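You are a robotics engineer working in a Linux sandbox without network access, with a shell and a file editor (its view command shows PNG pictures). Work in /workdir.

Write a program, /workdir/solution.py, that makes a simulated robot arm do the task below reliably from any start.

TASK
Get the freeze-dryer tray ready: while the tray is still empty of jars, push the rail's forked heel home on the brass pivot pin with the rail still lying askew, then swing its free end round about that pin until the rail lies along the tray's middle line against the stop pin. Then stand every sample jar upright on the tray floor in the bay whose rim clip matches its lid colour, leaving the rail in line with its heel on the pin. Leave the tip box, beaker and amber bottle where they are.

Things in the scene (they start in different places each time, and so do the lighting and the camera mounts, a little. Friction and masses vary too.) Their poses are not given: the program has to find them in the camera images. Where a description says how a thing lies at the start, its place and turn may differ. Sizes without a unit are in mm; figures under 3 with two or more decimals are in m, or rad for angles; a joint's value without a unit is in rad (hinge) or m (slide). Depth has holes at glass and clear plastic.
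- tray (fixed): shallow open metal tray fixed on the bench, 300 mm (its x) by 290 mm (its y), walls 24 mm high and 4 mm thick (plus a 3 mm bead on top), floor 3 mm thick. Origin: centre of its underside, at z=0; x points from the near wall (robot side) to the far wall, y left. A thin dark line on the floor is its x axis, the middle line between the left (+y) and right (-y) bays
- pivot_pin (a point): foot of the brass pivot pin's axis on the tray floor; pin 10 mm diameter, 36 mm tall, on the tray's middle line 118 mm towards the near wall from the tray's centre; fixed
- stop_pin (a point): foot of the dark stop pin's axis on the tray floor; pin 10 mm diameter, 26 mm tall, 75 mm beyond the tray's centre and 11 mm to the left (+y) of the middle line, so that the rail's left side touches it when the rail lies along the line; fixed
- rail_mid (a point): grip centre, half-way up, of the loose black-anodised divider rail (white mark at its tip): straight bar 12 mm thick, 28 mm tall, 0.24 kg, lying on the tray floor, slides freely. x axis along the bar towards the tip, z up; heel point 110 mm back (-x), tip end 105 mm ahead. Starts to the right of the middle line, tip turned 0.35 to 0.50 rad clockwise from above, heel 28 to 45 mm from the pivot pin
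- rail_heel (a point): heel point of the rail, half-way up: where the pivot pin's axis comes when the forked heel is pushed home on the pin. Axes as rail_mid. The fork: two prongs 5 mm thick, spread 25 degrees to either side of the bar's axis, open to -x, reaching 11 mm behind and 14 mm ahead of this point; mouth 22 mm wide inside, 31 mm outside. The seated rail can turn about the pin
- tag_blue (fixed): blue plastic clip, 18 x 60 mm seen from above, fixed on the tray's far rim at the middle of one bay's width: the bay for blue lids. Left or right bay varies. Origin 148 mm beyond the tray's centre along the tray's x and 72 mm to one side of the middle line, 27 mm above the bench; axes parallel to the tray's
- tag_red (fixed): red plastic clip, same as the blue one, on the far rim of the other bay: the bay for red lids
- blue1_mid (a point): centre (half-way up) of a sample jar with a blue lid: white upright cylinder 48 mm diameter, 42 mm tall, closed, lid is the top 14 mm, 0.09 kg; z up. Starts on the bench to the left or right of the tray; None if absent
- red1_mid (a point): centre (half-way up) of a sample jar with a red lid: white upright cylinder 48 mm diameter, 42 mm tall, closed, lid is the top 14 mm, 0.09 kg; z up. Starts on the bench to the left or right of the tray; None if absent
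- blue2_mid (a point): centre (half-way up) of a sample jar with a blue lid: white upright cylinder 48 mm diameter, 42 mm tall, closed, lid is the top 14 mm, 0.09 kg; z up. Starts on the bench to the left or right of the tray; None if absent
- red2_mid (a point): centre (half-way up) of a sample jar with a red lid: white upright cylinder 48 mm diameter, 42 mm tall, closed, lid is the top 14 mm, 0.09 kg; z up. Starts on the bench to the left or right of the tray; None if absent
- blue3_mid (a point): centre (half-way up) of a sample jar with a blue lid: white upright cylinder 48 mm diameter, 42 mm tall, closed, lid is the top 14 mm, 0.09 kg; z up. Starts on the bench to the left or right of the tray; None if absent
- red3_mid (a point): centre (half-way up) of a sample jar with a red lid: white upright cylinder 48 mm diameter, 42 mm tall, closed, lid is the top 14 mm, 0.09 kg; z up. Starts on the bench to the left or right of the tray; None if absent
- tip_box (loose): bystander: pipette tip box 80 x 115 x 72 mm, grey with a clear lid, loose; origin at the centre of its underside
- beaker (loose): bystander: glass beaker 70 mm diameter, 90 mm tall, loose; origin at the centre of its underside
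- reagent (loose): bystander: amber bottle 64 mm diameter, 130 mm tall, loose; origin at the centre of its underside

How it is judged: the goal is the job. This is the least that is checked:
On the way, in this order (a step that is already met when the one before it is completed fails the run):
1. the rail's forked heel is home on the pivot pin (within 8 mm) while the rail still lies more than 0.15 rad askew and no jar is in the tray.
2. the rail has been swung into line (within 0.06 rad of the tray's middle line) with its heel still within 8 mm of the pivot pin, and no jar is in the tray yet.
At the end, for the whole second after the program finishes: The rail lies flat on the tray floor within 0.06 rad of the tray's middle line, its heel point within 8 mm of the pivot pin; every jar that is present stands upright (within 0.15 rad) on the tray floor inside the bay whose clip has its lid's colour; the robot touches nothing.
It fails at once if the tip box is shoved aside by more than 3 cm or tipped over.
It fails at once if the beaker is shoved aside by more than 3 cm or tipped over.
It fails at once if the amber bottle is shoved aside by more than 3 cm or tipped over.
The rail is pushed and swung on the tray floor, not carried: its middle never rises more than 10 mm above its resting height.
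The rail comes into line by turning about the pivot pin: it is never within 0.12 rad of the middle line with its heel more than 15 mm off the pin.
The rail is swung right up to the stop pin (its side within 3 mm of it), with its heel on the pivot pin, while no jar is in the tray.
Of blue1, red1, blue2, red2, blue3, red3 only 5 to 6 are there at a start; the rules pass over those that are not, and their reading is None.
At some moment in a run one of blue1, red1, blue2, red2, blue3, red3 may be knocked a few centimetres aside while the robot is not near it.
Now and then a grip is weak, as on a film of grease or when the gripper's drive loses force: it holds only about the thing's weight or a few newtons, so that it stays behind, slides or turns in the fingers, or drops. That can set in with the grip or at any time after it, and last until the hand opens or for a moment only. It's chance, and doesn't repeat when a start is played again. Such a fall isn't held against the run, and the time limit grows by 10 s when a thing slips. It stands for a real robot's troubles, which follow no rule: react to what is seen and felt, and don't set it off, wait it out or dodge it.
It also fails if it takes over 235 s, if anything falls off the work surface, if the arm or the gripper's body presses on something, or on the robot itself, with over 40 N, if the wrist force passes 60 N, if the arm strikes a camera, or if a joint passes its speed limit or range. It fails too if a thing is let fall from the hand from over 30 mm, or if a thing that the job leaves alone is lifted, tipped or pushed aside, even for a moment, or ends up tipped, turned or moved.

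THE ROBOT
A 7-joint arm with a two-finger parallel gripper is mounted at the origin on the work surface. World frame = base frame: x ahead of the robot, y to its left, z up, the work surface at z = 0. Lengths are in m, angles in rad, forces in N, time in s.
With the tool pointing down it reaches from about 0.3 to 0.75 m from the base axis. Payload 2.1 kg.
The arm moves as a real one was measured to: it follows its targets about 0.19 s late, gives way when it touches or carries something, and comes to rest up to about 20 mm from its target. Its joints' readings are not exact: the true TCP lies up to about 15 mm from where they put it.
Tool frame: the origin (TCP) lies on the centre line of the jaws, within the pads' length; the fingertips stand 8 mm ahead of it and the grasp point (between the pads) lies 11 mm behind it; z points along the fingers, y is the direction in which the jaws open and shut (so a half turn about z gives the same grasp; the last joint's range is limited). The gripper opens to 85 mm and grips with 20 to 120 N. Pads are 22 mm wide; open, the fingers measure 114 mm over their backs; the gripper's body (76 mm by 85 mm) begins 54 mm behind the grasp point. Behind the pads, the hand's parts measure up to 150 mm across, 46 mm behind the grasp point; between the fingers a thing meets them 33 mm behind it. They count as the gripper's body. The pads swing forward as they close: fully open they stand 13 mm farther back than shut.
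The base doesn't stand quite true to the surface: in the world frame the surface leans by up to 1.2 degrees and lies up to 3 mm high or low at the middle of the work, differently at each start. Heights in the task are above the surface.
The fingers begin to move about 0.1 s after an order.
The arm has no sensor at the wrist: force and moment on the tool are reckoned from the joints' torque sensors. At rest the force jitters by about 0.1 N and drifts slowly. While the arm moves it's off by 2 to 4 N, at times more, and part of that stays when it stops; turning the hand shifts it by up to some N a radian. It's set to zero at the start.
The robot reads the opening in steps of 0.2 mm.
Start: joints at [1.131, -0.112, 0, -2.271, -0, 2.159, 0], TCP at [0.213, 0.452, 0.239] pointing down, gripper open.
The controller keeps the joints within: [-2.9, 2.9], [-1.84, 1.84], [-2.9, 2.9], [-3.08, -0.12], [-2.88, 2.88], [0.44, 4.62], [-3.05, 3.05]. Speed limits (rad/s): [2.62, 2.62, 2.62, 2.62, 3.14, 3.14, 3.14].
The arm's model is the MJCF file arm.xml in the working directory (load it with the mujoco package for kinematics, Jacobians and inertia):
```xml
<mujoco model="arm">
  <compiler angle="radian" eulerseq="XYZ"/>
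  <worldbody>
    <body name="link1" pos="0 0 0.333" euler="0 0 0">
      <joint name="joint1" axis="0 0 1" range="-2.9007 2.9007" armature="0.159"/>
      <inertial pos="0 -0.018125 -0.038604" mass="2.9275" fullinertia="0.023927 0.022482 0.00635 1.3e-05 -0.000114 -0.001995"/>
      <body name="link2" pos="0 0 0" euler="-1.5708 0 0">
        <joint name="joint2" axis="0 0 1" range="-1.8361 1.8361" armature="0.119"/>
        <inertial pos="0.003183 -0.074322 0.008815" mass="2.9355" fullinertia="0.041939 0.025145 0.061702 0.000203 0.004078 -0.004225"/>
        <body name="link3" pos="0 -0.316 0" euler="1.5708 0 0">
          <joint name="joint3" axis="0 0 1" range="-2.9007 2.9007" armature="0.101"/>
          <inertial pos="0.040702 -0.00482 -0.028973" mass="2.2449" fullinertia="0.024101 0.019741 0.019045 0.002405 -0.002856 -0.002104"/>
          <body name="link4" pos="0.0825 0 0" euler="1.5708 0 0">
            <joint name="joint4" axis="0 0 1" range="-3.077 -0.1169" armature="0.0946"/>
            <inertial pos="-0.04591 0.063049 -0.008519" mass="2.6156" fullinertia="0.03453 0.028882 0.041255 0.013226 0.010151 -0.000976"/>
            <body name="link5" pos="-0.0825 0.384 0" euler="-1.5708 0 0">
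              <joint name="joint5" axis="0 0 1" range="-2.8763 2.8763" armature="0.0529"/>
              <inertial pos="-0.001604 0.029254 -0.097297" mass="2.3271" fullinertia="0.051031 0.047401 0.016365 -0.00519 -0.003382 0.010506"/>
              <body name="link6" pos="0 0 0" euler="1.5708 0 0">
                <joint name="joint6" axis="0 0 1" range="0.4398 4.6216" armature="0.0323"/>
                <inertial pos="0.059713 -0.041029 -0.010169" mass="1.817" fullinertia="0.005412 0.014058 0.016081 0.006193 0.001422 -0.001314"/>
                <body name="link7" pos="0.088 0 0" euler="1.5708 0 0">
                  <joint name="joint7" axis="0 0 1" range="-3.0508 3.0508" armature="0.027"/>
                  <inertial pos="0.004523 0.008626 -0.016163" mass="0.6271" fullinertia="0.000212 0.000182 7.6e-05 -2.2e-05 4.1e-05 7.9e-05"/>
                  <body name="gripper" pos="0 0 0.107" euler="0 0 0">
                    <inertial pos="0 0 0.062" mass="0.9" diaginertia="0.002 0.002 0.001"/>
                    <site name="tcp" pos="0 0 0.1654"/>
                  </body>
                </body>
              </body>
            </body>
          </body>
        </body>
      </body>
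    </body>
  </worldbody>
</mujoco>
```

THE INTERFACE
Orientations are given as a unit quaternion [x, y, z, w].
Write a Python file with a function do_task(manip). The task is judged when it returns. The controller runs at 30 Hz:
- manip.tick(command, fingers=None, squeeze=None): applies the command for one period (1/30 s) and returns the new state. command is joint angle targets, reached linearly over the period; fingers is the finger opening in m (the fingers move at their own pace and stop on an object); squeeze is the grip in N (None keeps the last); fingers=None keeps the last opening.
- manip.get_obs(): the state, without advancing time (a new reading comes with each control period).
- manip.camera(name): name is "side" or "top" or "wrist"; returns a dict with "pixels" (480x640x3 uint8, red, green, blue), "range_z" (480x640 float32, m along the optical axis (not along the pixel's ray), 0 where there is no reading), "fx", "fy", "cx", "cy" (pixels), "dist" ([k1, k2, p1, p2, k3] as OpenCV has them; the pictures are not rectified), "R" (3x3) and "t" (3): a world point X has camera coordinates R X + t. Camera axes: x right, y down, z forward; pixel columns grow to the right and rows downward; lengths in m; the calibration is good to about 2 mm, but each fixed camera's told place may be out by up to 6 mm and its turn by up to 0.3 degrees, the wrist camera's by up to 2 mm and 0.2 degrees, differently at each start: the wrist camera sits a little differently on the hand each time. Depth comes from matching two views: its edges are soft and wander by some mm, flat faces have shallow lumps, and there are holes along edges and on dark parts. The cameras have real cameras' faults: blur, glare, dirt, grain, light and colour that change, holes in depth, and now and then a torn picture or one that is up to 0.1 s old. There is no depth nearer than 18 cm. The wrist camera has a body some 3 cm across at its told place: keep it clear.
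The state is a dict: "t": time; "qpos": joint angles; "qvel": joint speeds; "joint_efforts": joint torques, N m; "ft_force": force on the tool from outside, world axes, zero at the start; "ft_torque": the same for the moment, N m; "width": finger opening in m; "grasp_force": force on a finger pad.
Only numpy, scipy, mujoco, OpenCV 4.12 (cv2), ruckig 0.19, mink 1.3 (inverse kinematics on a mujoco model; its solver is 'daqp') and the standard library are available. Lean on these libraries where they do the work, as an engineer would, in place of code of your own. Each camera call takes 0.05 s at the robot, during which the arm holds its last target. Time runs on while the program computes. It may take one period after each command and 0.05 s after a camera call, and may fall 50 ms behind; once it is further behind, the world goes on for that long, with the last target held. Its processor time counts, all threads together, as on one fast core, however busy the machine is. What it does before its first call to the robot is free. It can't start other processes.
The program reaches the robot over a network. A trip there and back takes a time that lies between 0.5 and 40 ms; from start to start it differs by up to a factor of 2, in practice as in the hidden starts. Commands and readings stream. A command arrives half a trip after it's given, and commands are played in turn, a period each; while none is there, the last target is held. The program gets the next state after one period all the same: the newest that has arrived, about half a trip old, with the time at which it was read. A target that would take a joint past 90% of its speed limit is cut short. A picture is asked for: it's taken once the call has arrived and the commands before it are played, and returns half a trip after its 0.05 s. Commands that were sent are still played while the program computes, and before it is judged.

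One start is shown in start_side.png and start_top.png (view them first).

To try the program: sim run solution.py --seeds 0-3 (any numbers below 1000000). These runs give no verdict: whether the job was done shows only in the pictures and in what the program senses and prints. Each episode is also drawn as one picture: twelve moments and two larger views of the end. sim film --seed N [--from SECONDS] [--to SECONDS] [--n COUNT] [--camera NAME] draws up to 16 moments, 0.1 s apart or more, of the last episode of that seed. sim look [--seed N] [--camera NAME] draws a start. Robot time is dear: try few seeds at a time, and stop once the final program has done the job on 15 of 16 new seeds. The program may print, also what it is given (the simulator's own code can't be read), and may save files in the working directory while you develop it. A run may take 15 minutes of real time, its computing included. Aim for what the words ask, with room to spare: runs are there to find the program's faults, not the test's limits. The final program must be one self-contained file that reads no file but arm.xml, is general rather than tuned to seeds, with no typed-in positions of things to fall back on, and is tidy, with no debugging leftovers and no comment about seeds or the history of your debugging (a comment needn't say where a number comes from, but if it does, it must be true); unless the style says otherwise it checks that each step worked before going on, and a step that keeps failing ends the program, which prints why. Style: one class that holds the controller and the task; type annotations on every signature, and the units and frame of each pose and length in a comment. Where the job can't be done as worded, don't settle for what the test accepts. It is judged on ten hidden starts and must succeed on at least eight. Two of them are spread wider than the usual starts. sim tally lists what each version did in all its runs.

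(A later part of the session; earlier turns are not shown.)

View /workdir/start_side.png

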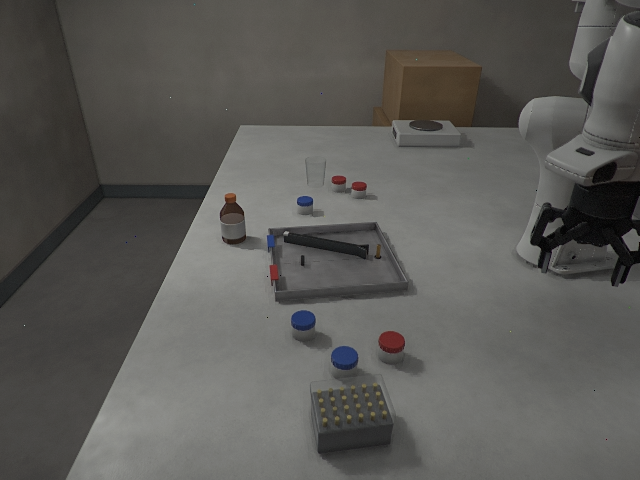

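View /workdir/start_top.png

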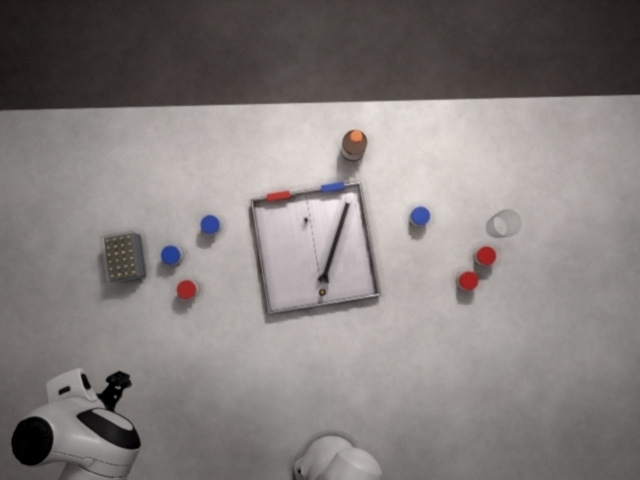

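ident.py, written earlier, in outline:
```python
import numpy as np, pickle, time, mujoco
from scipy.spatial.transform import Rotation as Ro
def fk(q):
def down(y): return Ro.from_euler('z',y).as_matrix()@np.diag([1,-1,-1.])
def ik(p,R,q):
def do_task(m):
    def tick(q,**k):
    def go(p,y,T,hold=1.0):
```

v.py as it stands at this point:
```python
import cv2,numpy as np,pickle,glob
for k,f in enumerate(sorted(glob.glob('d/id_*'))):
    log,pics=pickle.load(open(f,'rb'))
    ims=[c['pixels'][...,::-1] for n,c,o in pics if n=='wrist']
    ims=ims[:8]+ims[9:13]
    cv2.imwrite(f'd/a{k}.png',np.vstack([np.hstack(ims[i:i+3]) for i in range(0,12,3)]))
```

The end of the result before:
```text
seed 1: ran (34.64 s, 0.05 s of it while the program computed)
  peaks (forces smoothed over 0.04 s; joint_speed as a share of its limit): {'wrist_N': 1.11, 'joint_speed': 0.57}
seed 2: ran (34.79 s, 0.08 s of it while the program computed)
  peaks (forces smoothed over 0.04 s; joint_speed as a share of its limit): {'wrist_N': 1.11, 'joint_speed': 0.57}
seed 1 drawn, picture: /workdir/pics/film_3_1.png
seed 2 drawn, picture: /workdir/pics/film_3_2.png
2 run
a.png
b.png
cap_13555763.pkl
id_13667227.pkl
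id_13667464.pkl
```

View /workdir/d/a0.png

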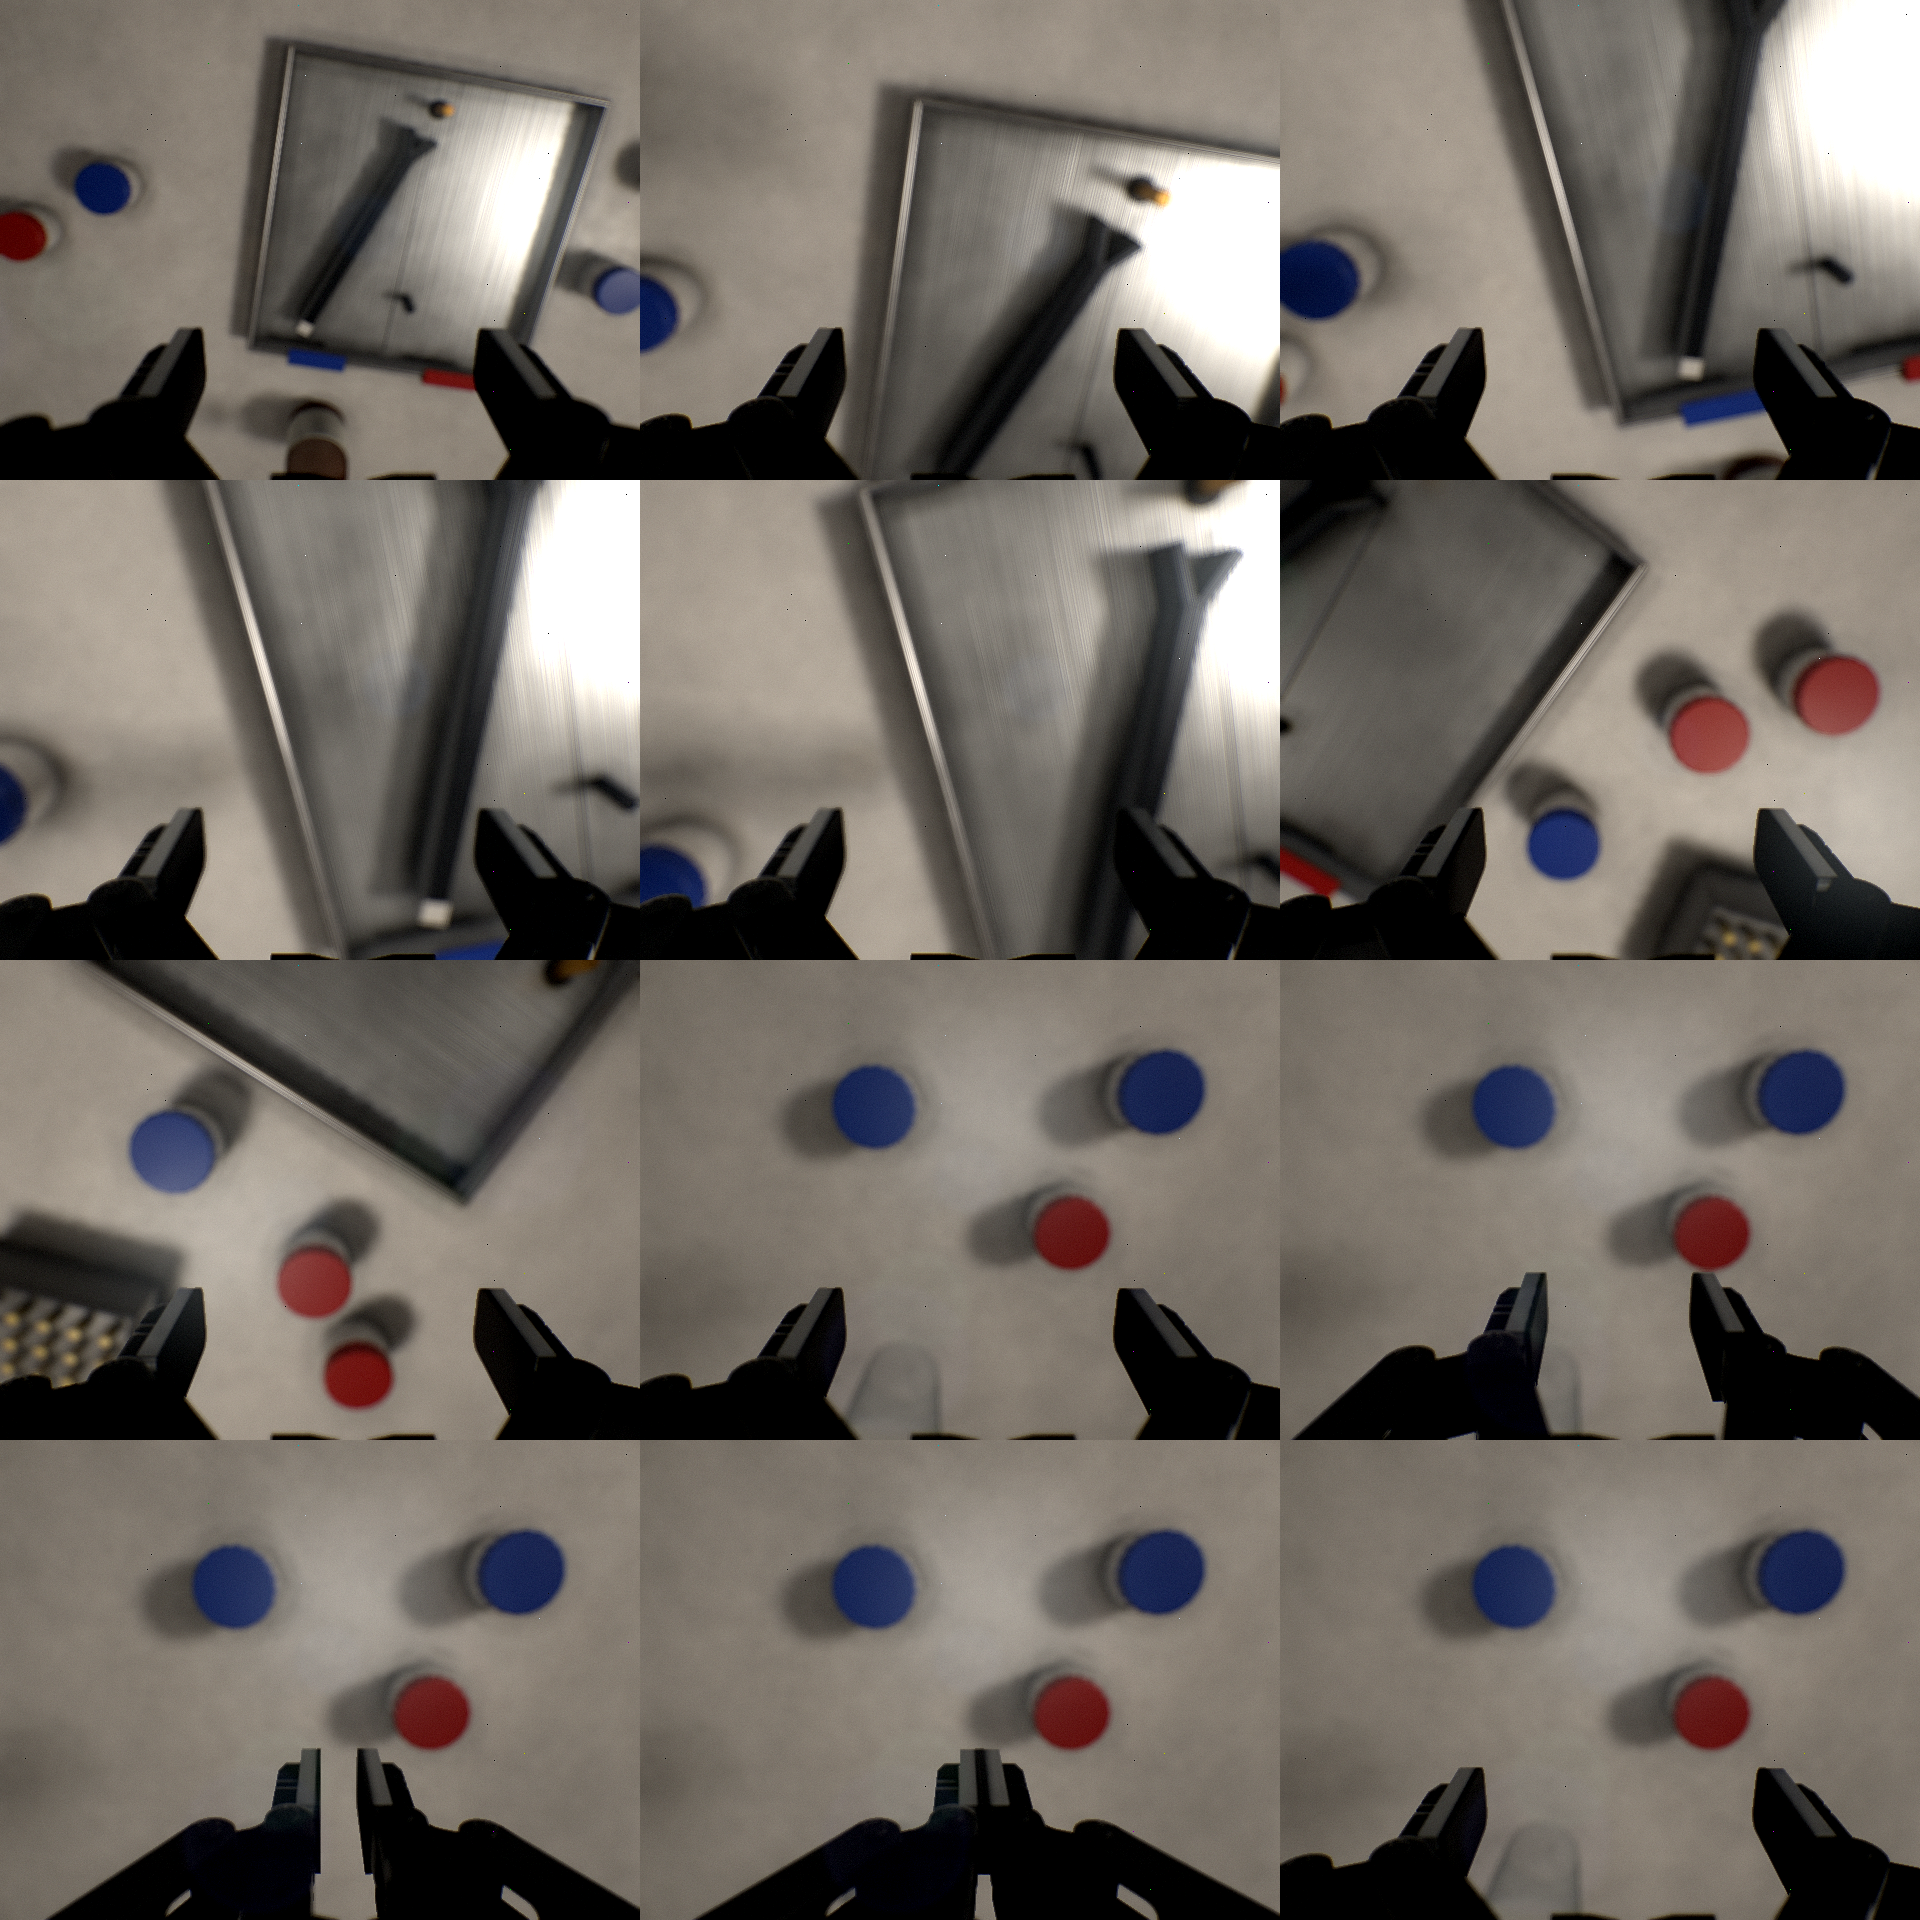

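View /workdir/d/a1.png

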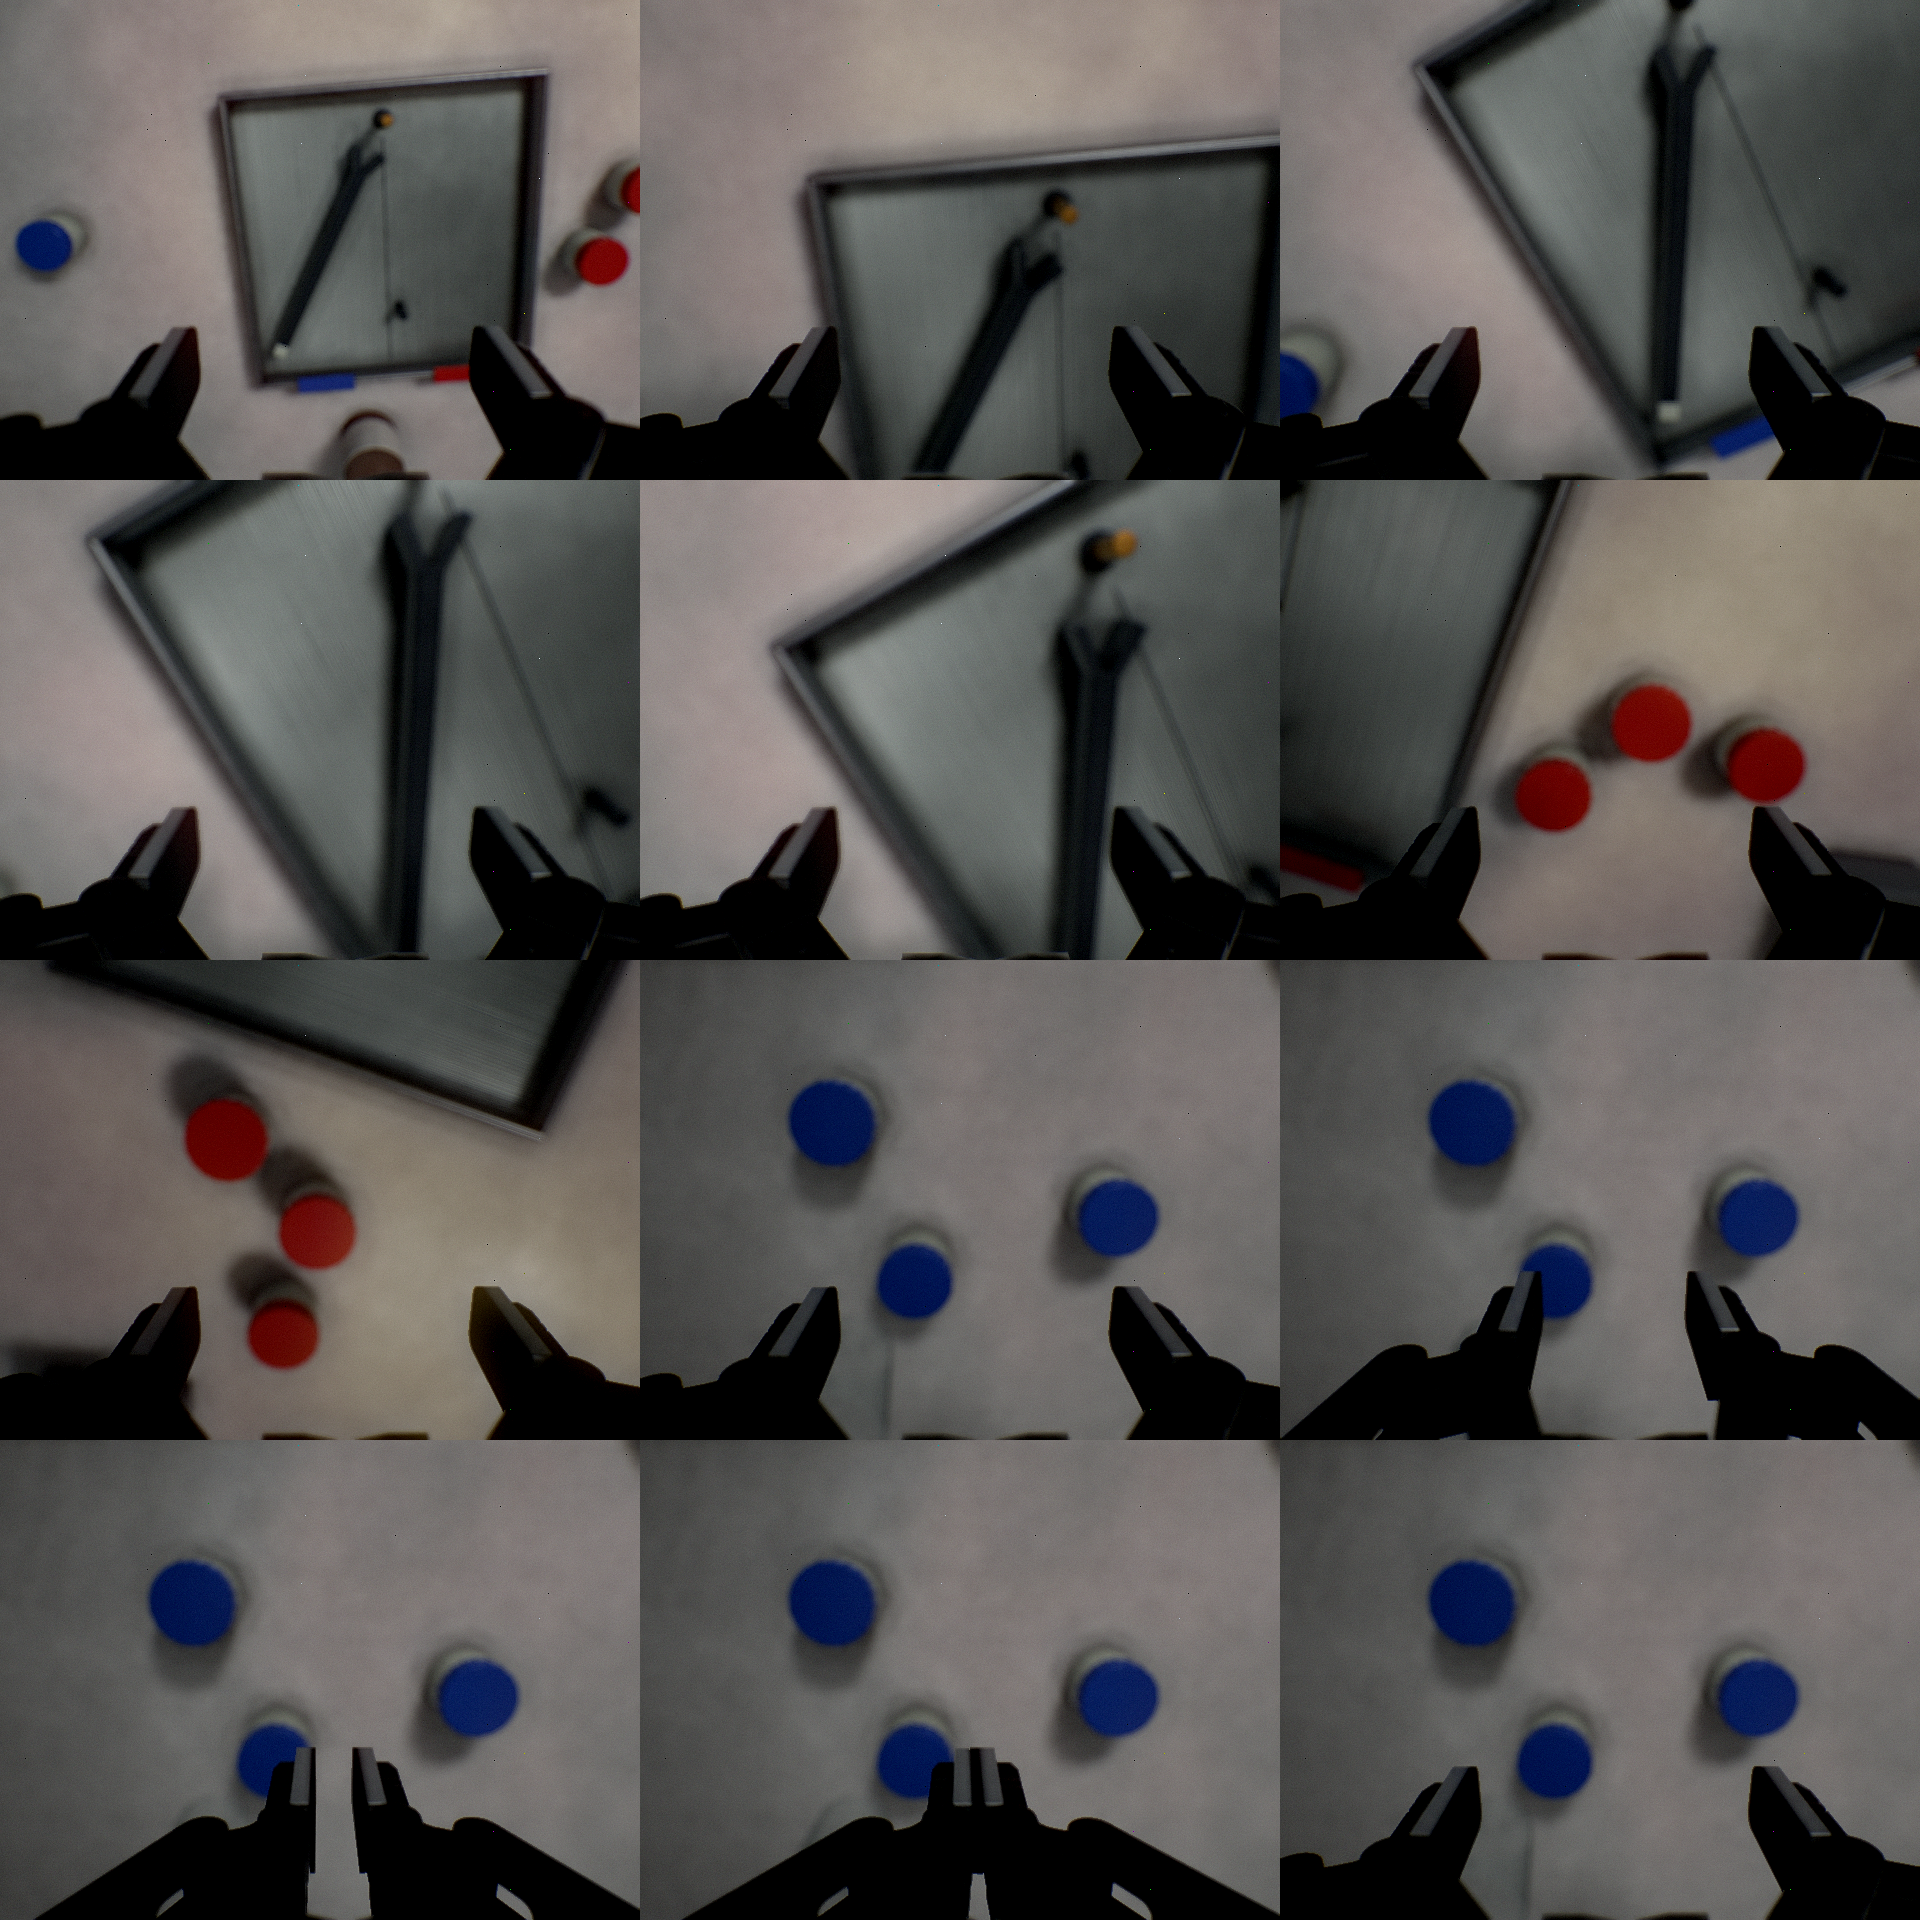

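```bash
cd /workdir; cat > plot.py <<'E'
import cv2,numpy as np
COL=[(0,0,255),(0,160,0),(255,0,0),(0,160,200),(200,0,200),(200,160,0),(0,0,0)]
def plot(fn,t,panels,W=1800,H=260):
    ims=[]
    for name,Y in panels:
        Y=np.array(Y,float).reshape(len(t),-1); im=np.full((H,W,3),255,'u1'); lo,hi=np.nanmin(Y),np.nanmax(Y); hi+=1e-9
        X=((t-t[0])/(t[-1]-t[0])*(W-70)+60)
        for s in np.arange(np.ceil(t[0]),t[-1],max(1,int((t[-1]-t[0])/35))):
            x=int((s-t[0])/(t[-1]-t[0])*(W-70)+60); cv2.line(im,(x,0),(x,H),(230,230,230)); cv2.putText(im,'%d'%s,(x,H-2),0,.35,(0,0,0))
        for v in list(np.linspace(lo,hi,5))+[0]:
            y=int(H-15-(v-lo)/(hi-lo)*(H-30)); cv2.line(im,(60,y),(W,y),(200,200,200)); cv2.putText(im,'%.3g'%v,(0,y),0,.4,(0,0,0))
        for k in range(Y.shape[1]):
            cv2.polylines(im,[np.c_[X,H-15-(Y[:,k]-lo)/(hi-lo)*(H-30)].astype('i4')],False,COL[k%7],1,cv2.LINE_AA)
        cv2.putText(im,name,(70,14),0,.5,(0,0,0)); ims.append(im)
    cv2.imwrite(fn,np.vstack(ims))
E
cat > v.py <<'E'
import cv2,numpy as np,pickle,glob
from ident import *
from plot import plot
np.set_printoptions(precision=4,suppress=True,linewidth=150)
for k,f in enumerate(sorted(glob.glob('d/id_*'))):
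    log,pics=pickle.load(open(f,'rb'))
    t=np.array([o['t'] for q,o in log]); C=np.array([q for q,o in log]); Q=np.array([o['qpos'] for q,o in log])
    Cd=np.array([np.interp(t-.19,t,C[:,j]) for j in range(7)]).T
    E=np.array([fk(a)[0]-fk(b)[0] for a,b in zip(Q,Cd)])
    plot(f'd/p{k}.png',t,[('q-cmd(delayed)',Q-Cd),('xyz err',E*1e3),('qvel',[o['qvel'] for q,o in log]),('F',[o['ft_force'] for q,o in log]),('T',[o['ft_torque'] for q,o in log]),('w',[o['width'] for q,o in log])])
    for n,c,o in pics:
        z=c['range_z'];u,v=np.meshgrid(np.arange(640),np.arange(480))
        P=np.stack([(u-c['cx'])/c['fx']*z,(v-c['cy'])/c['fy']*z,z],-1); W=((P-c['t'])@c['R'])[z>0]
        W=W[(W[:,0]>.2)&(W[:,0]<.8)&(abs(W[:,1])<.6)][::20]
        A=np.c_[W[:,:2]-[.55,0],np.ones(len(W))]; ok=abs(W[:,2]-np.median(W[:,2]))<.02
        for i in range(6):
            x=np.linalg.lstsq(A[ok],W[ok,2])[0]; r=W[:,2]-A@x; ok=abs(r)<2.5*1.48*np.median(abs(r[ok]))
        p,R,_=fk(o['qpos'])
        print(n,'plane',x,'sd %.4f'%r[ok].std(),'valid %.2f'%(z>0).mean(), *((R.T@(-c['R'].T@c['t']-p),Ro.from_matrix(c['R']@R).as_rotvec(),p) if n=='wrist' else ()))
E
python v.py
```

View /workdir/d/p0.png

```text
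top plane [0.0067 0.0148 0.0069] sd 0.0041 valid 0.93
side plane [ 0.0087  0.015  -0.0036] sd 0.0024 valid 0.86
wrist plane [0.0197 0.0056 0.0033] sd 0.0016 valid 0.73 [-0.0769  0.0065 -0.1347] [ 0.2385 -0.2381  1.5581] [ 0.4968 -0.0013  0.3221]
top plane [0.0058 0.0148 0.0066] sd 0.0041 valid 0.92
side plane [ 0.0098  0.015  -0.0036] sd 0.0024 valid 0.86
wrist plane [0.0294 0.0103 0.0053] sd 0.0012 valid 0.72 [-0.0769  0.0065 -0.1347] [ 0.2385 -0.2381  1.5581] [ 0.456  -0.0011  0.1566]
wrist plane [0.0199 0.014  0.0038] sd 0.0010 valid 0.73 [-0.0769  0.0065 -0.1347] [ 0.2385 -0.2381  1.5581] [ 0.5453 -0.0309  0.1545]
wrist plane [0.0203 0.0154 0.004 ] sd 0.0010 valid 0.74 [-0.0769  0.0065 -0.1347] [ 0.2385 -0.2381  1.5581] [ 0.546  -0.0313  0.0978]
wrist plane [0.0202 0.0174 0.0044] sd 0.0010 valid 0.75 [-0.0769  0.0065 -0.1347] [ 0.2385 -0.2381  1.5581] [ 0.5001 -0.0308  0.0919]
wrist plane [0.0238 0.0015 0.0078] sd 0.0011 valid 0.76 [-0.0769  0.0065 -0.1347] [ 0.2385 -0.2381  1.5581] [0.4958 0.2779 0.1743]
wrist plane [ 0.025  -0.0008  0.0081] sd 0.0012 valid 0.75 [-0.0769  0.0065 -0.1347] [ 0.2384 -0.2381  1.5581] [0.4958 0.2779 0.1744]
wrist plane [ 0.01   -0.0056 -0.0035] sd 0.0007 valid 0.75 [-0.0769  0.0065 -0.1347] [ 0.2385 -0.2381  1.5581] [ 0.4951 -0.329   0.1742]
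top plane [0.0066 0.0145 0.007 ] sd 0.0041 valid 0.92
wrist plane [ 0.0099 -0.0054 -0.0034] sd 0.0007 valid 0.72 [-0.0769  0.0065 -0.1347] [ 0.2385 -0.2381  1.5581] [ 0.4951 -0.329   0.1742]
wrist plane [ 0.0098 -0.0054 -0.0034] sd 0.0007 valid 0.72 [-0.0769  0.0065 -0.1347] [ 0.2385 -0.2381  1.5581] [ 0.4951 -0.329   0.1742]
wrist plane [ 0.0099 -0.0054 -0.0034] sd 0.0007 valid 0.74 [-0.0769  0.0065 -0.1347] [ 0.2385 -0.2381  1.5581] [ 0.4951 -0.329   0.1743]
wrist plane [ 0.0099 -0.0054 -0.0035] sd 0.0007 valid 0.76 [-0.0769  0.0065 -0.1347] [ 0.2385 -0.2381  1.5581] [ 0.4951 -0.329   0.1743]
wrist plane [ 0.01   -0.0056 -0.0035] sd 0.0007 valid 0.75 [-0.0769  0.0065 -0.1347] [ 0.2385 -0.2381  1.5581] [ 0.4951 -0.329   0.1743]
top plane [-0.0159  0.0044  0.0068] sd 0.0040 valid 0.92
side plane [-0.0193 -0.003   0.0031] sd 0.0022 valid 0.81
wrist plane [ 0.0007 -0.0118  0.0064] sd 0.0016 valid 0.74 [-0.0769  0.0065 -0.1347] [ 0.2385 -0.2381  1.5581] [ 0.4968 -0.0013  0.3221]
top plane [-0.0154  0.0044  0.0068] sd 0.0040 valid 0.92
side plane [-0.019  -0.0032  0.0032] sd 0.0022 valid 0.83
wrist plane [ 0.0122 -0.0068  0.0085] sd 0.0011 valid 0.75 [-0.0769  0.0065 -0.1347] [ 0.2385 -0.2381  1.5581] [ 0.456  -0.0011  0.1566]
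wrist plane [-0.0019 -0.0041  0.0066] sd 0.0010 valid 0.75 [-0.0769  0.0065 -0.1347] [ 0.2385 -0.2381  1.5581] [ 0.5453 -0.0309  0.1545]
wrist plane [-0.0021 -0.0035  0.0067] sd 0.0010 valid 0.74 [-0.0769  0.0065 -0.1347] [ 0.2385 -0.2381  1.5581] [ 0.546  -0.0313  0.0978]
wrist plane [ 0.0042 -0.0032  0.0073] sd 0.0010 valid 0.75 [-0.0769  0.0065 -0.1347] [ 0.2385 -0.2381  1.5581] [ 0.5001 -0.0308  0.092 ]
wrist plane [ 0.0054 -0.014   0.0107] sd 0.0011 valid 0.75 [-0.0769  0.0065 -0.1347] [ 0.2385 -0.2381  1.5581] [0.4958 0.2779 0.1743]
wrist plane [ 0.0063 -0.0117  0.0098] sd 0.0012 valid 0.74 [-0.0769  0.0065 -0.1347] [ 0.2385 -0.2381  1.5581] [0.4958 0.2779 0.1744]
wrist plane [-0.0111 -0.0223 -0.0016] sd 0.0007 valid 0.74 [-0.0769  0.0065 -0.1347] [ 0.2385 -0.2381  1.5581] [ 0.4951 -0.329   0.1742]
top plane [-0.0156  0.0043  0.007 ] sd 0.0041 valid 0.92
wrist plane [-0.0114 -0.0222 -0.0016] sd 0.0007 valid 0.72 [-0.0769  0.0065 -0.1347] [ 0.2385 -0.2381  1.5581] [ 0.4951 -0.329   0.1742]
wrist plane [-0.0113 -0.0223 -0.0016] sd 0.0007 valid 0.71 [-0.0769  0.0065 -0.1347] [ 0.2385 -0.2381  1.5581] [ 0.4951 -0.329   0.1742]
wrist plane [-0.0113 -0.0223 -0.0016] sd 0.0007 valid 0.74 [-0.0769  0.0065 -0.1347] [ 0.2385 -0.2381  1.5581] [ 0.4951 -0.329   0.1742]
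wrist plane [-0.0113 -0.0223 -0.0016] sd 0.0007 valid 0.76 [-0.0769  0.0065 -0.1347] [ 0.2385 -0.2381  1.5581] [ 0.4951 -0.329   0.1742]
wrist plane [-0.0114 -0.0223 -0.0016] sd 0.0007 valid 0.74 [-0.0769  0.0065 -0.1347] [ 0.2385 -0.2381  1.5581] [ 0.4951 -0.329   0.1743]
```

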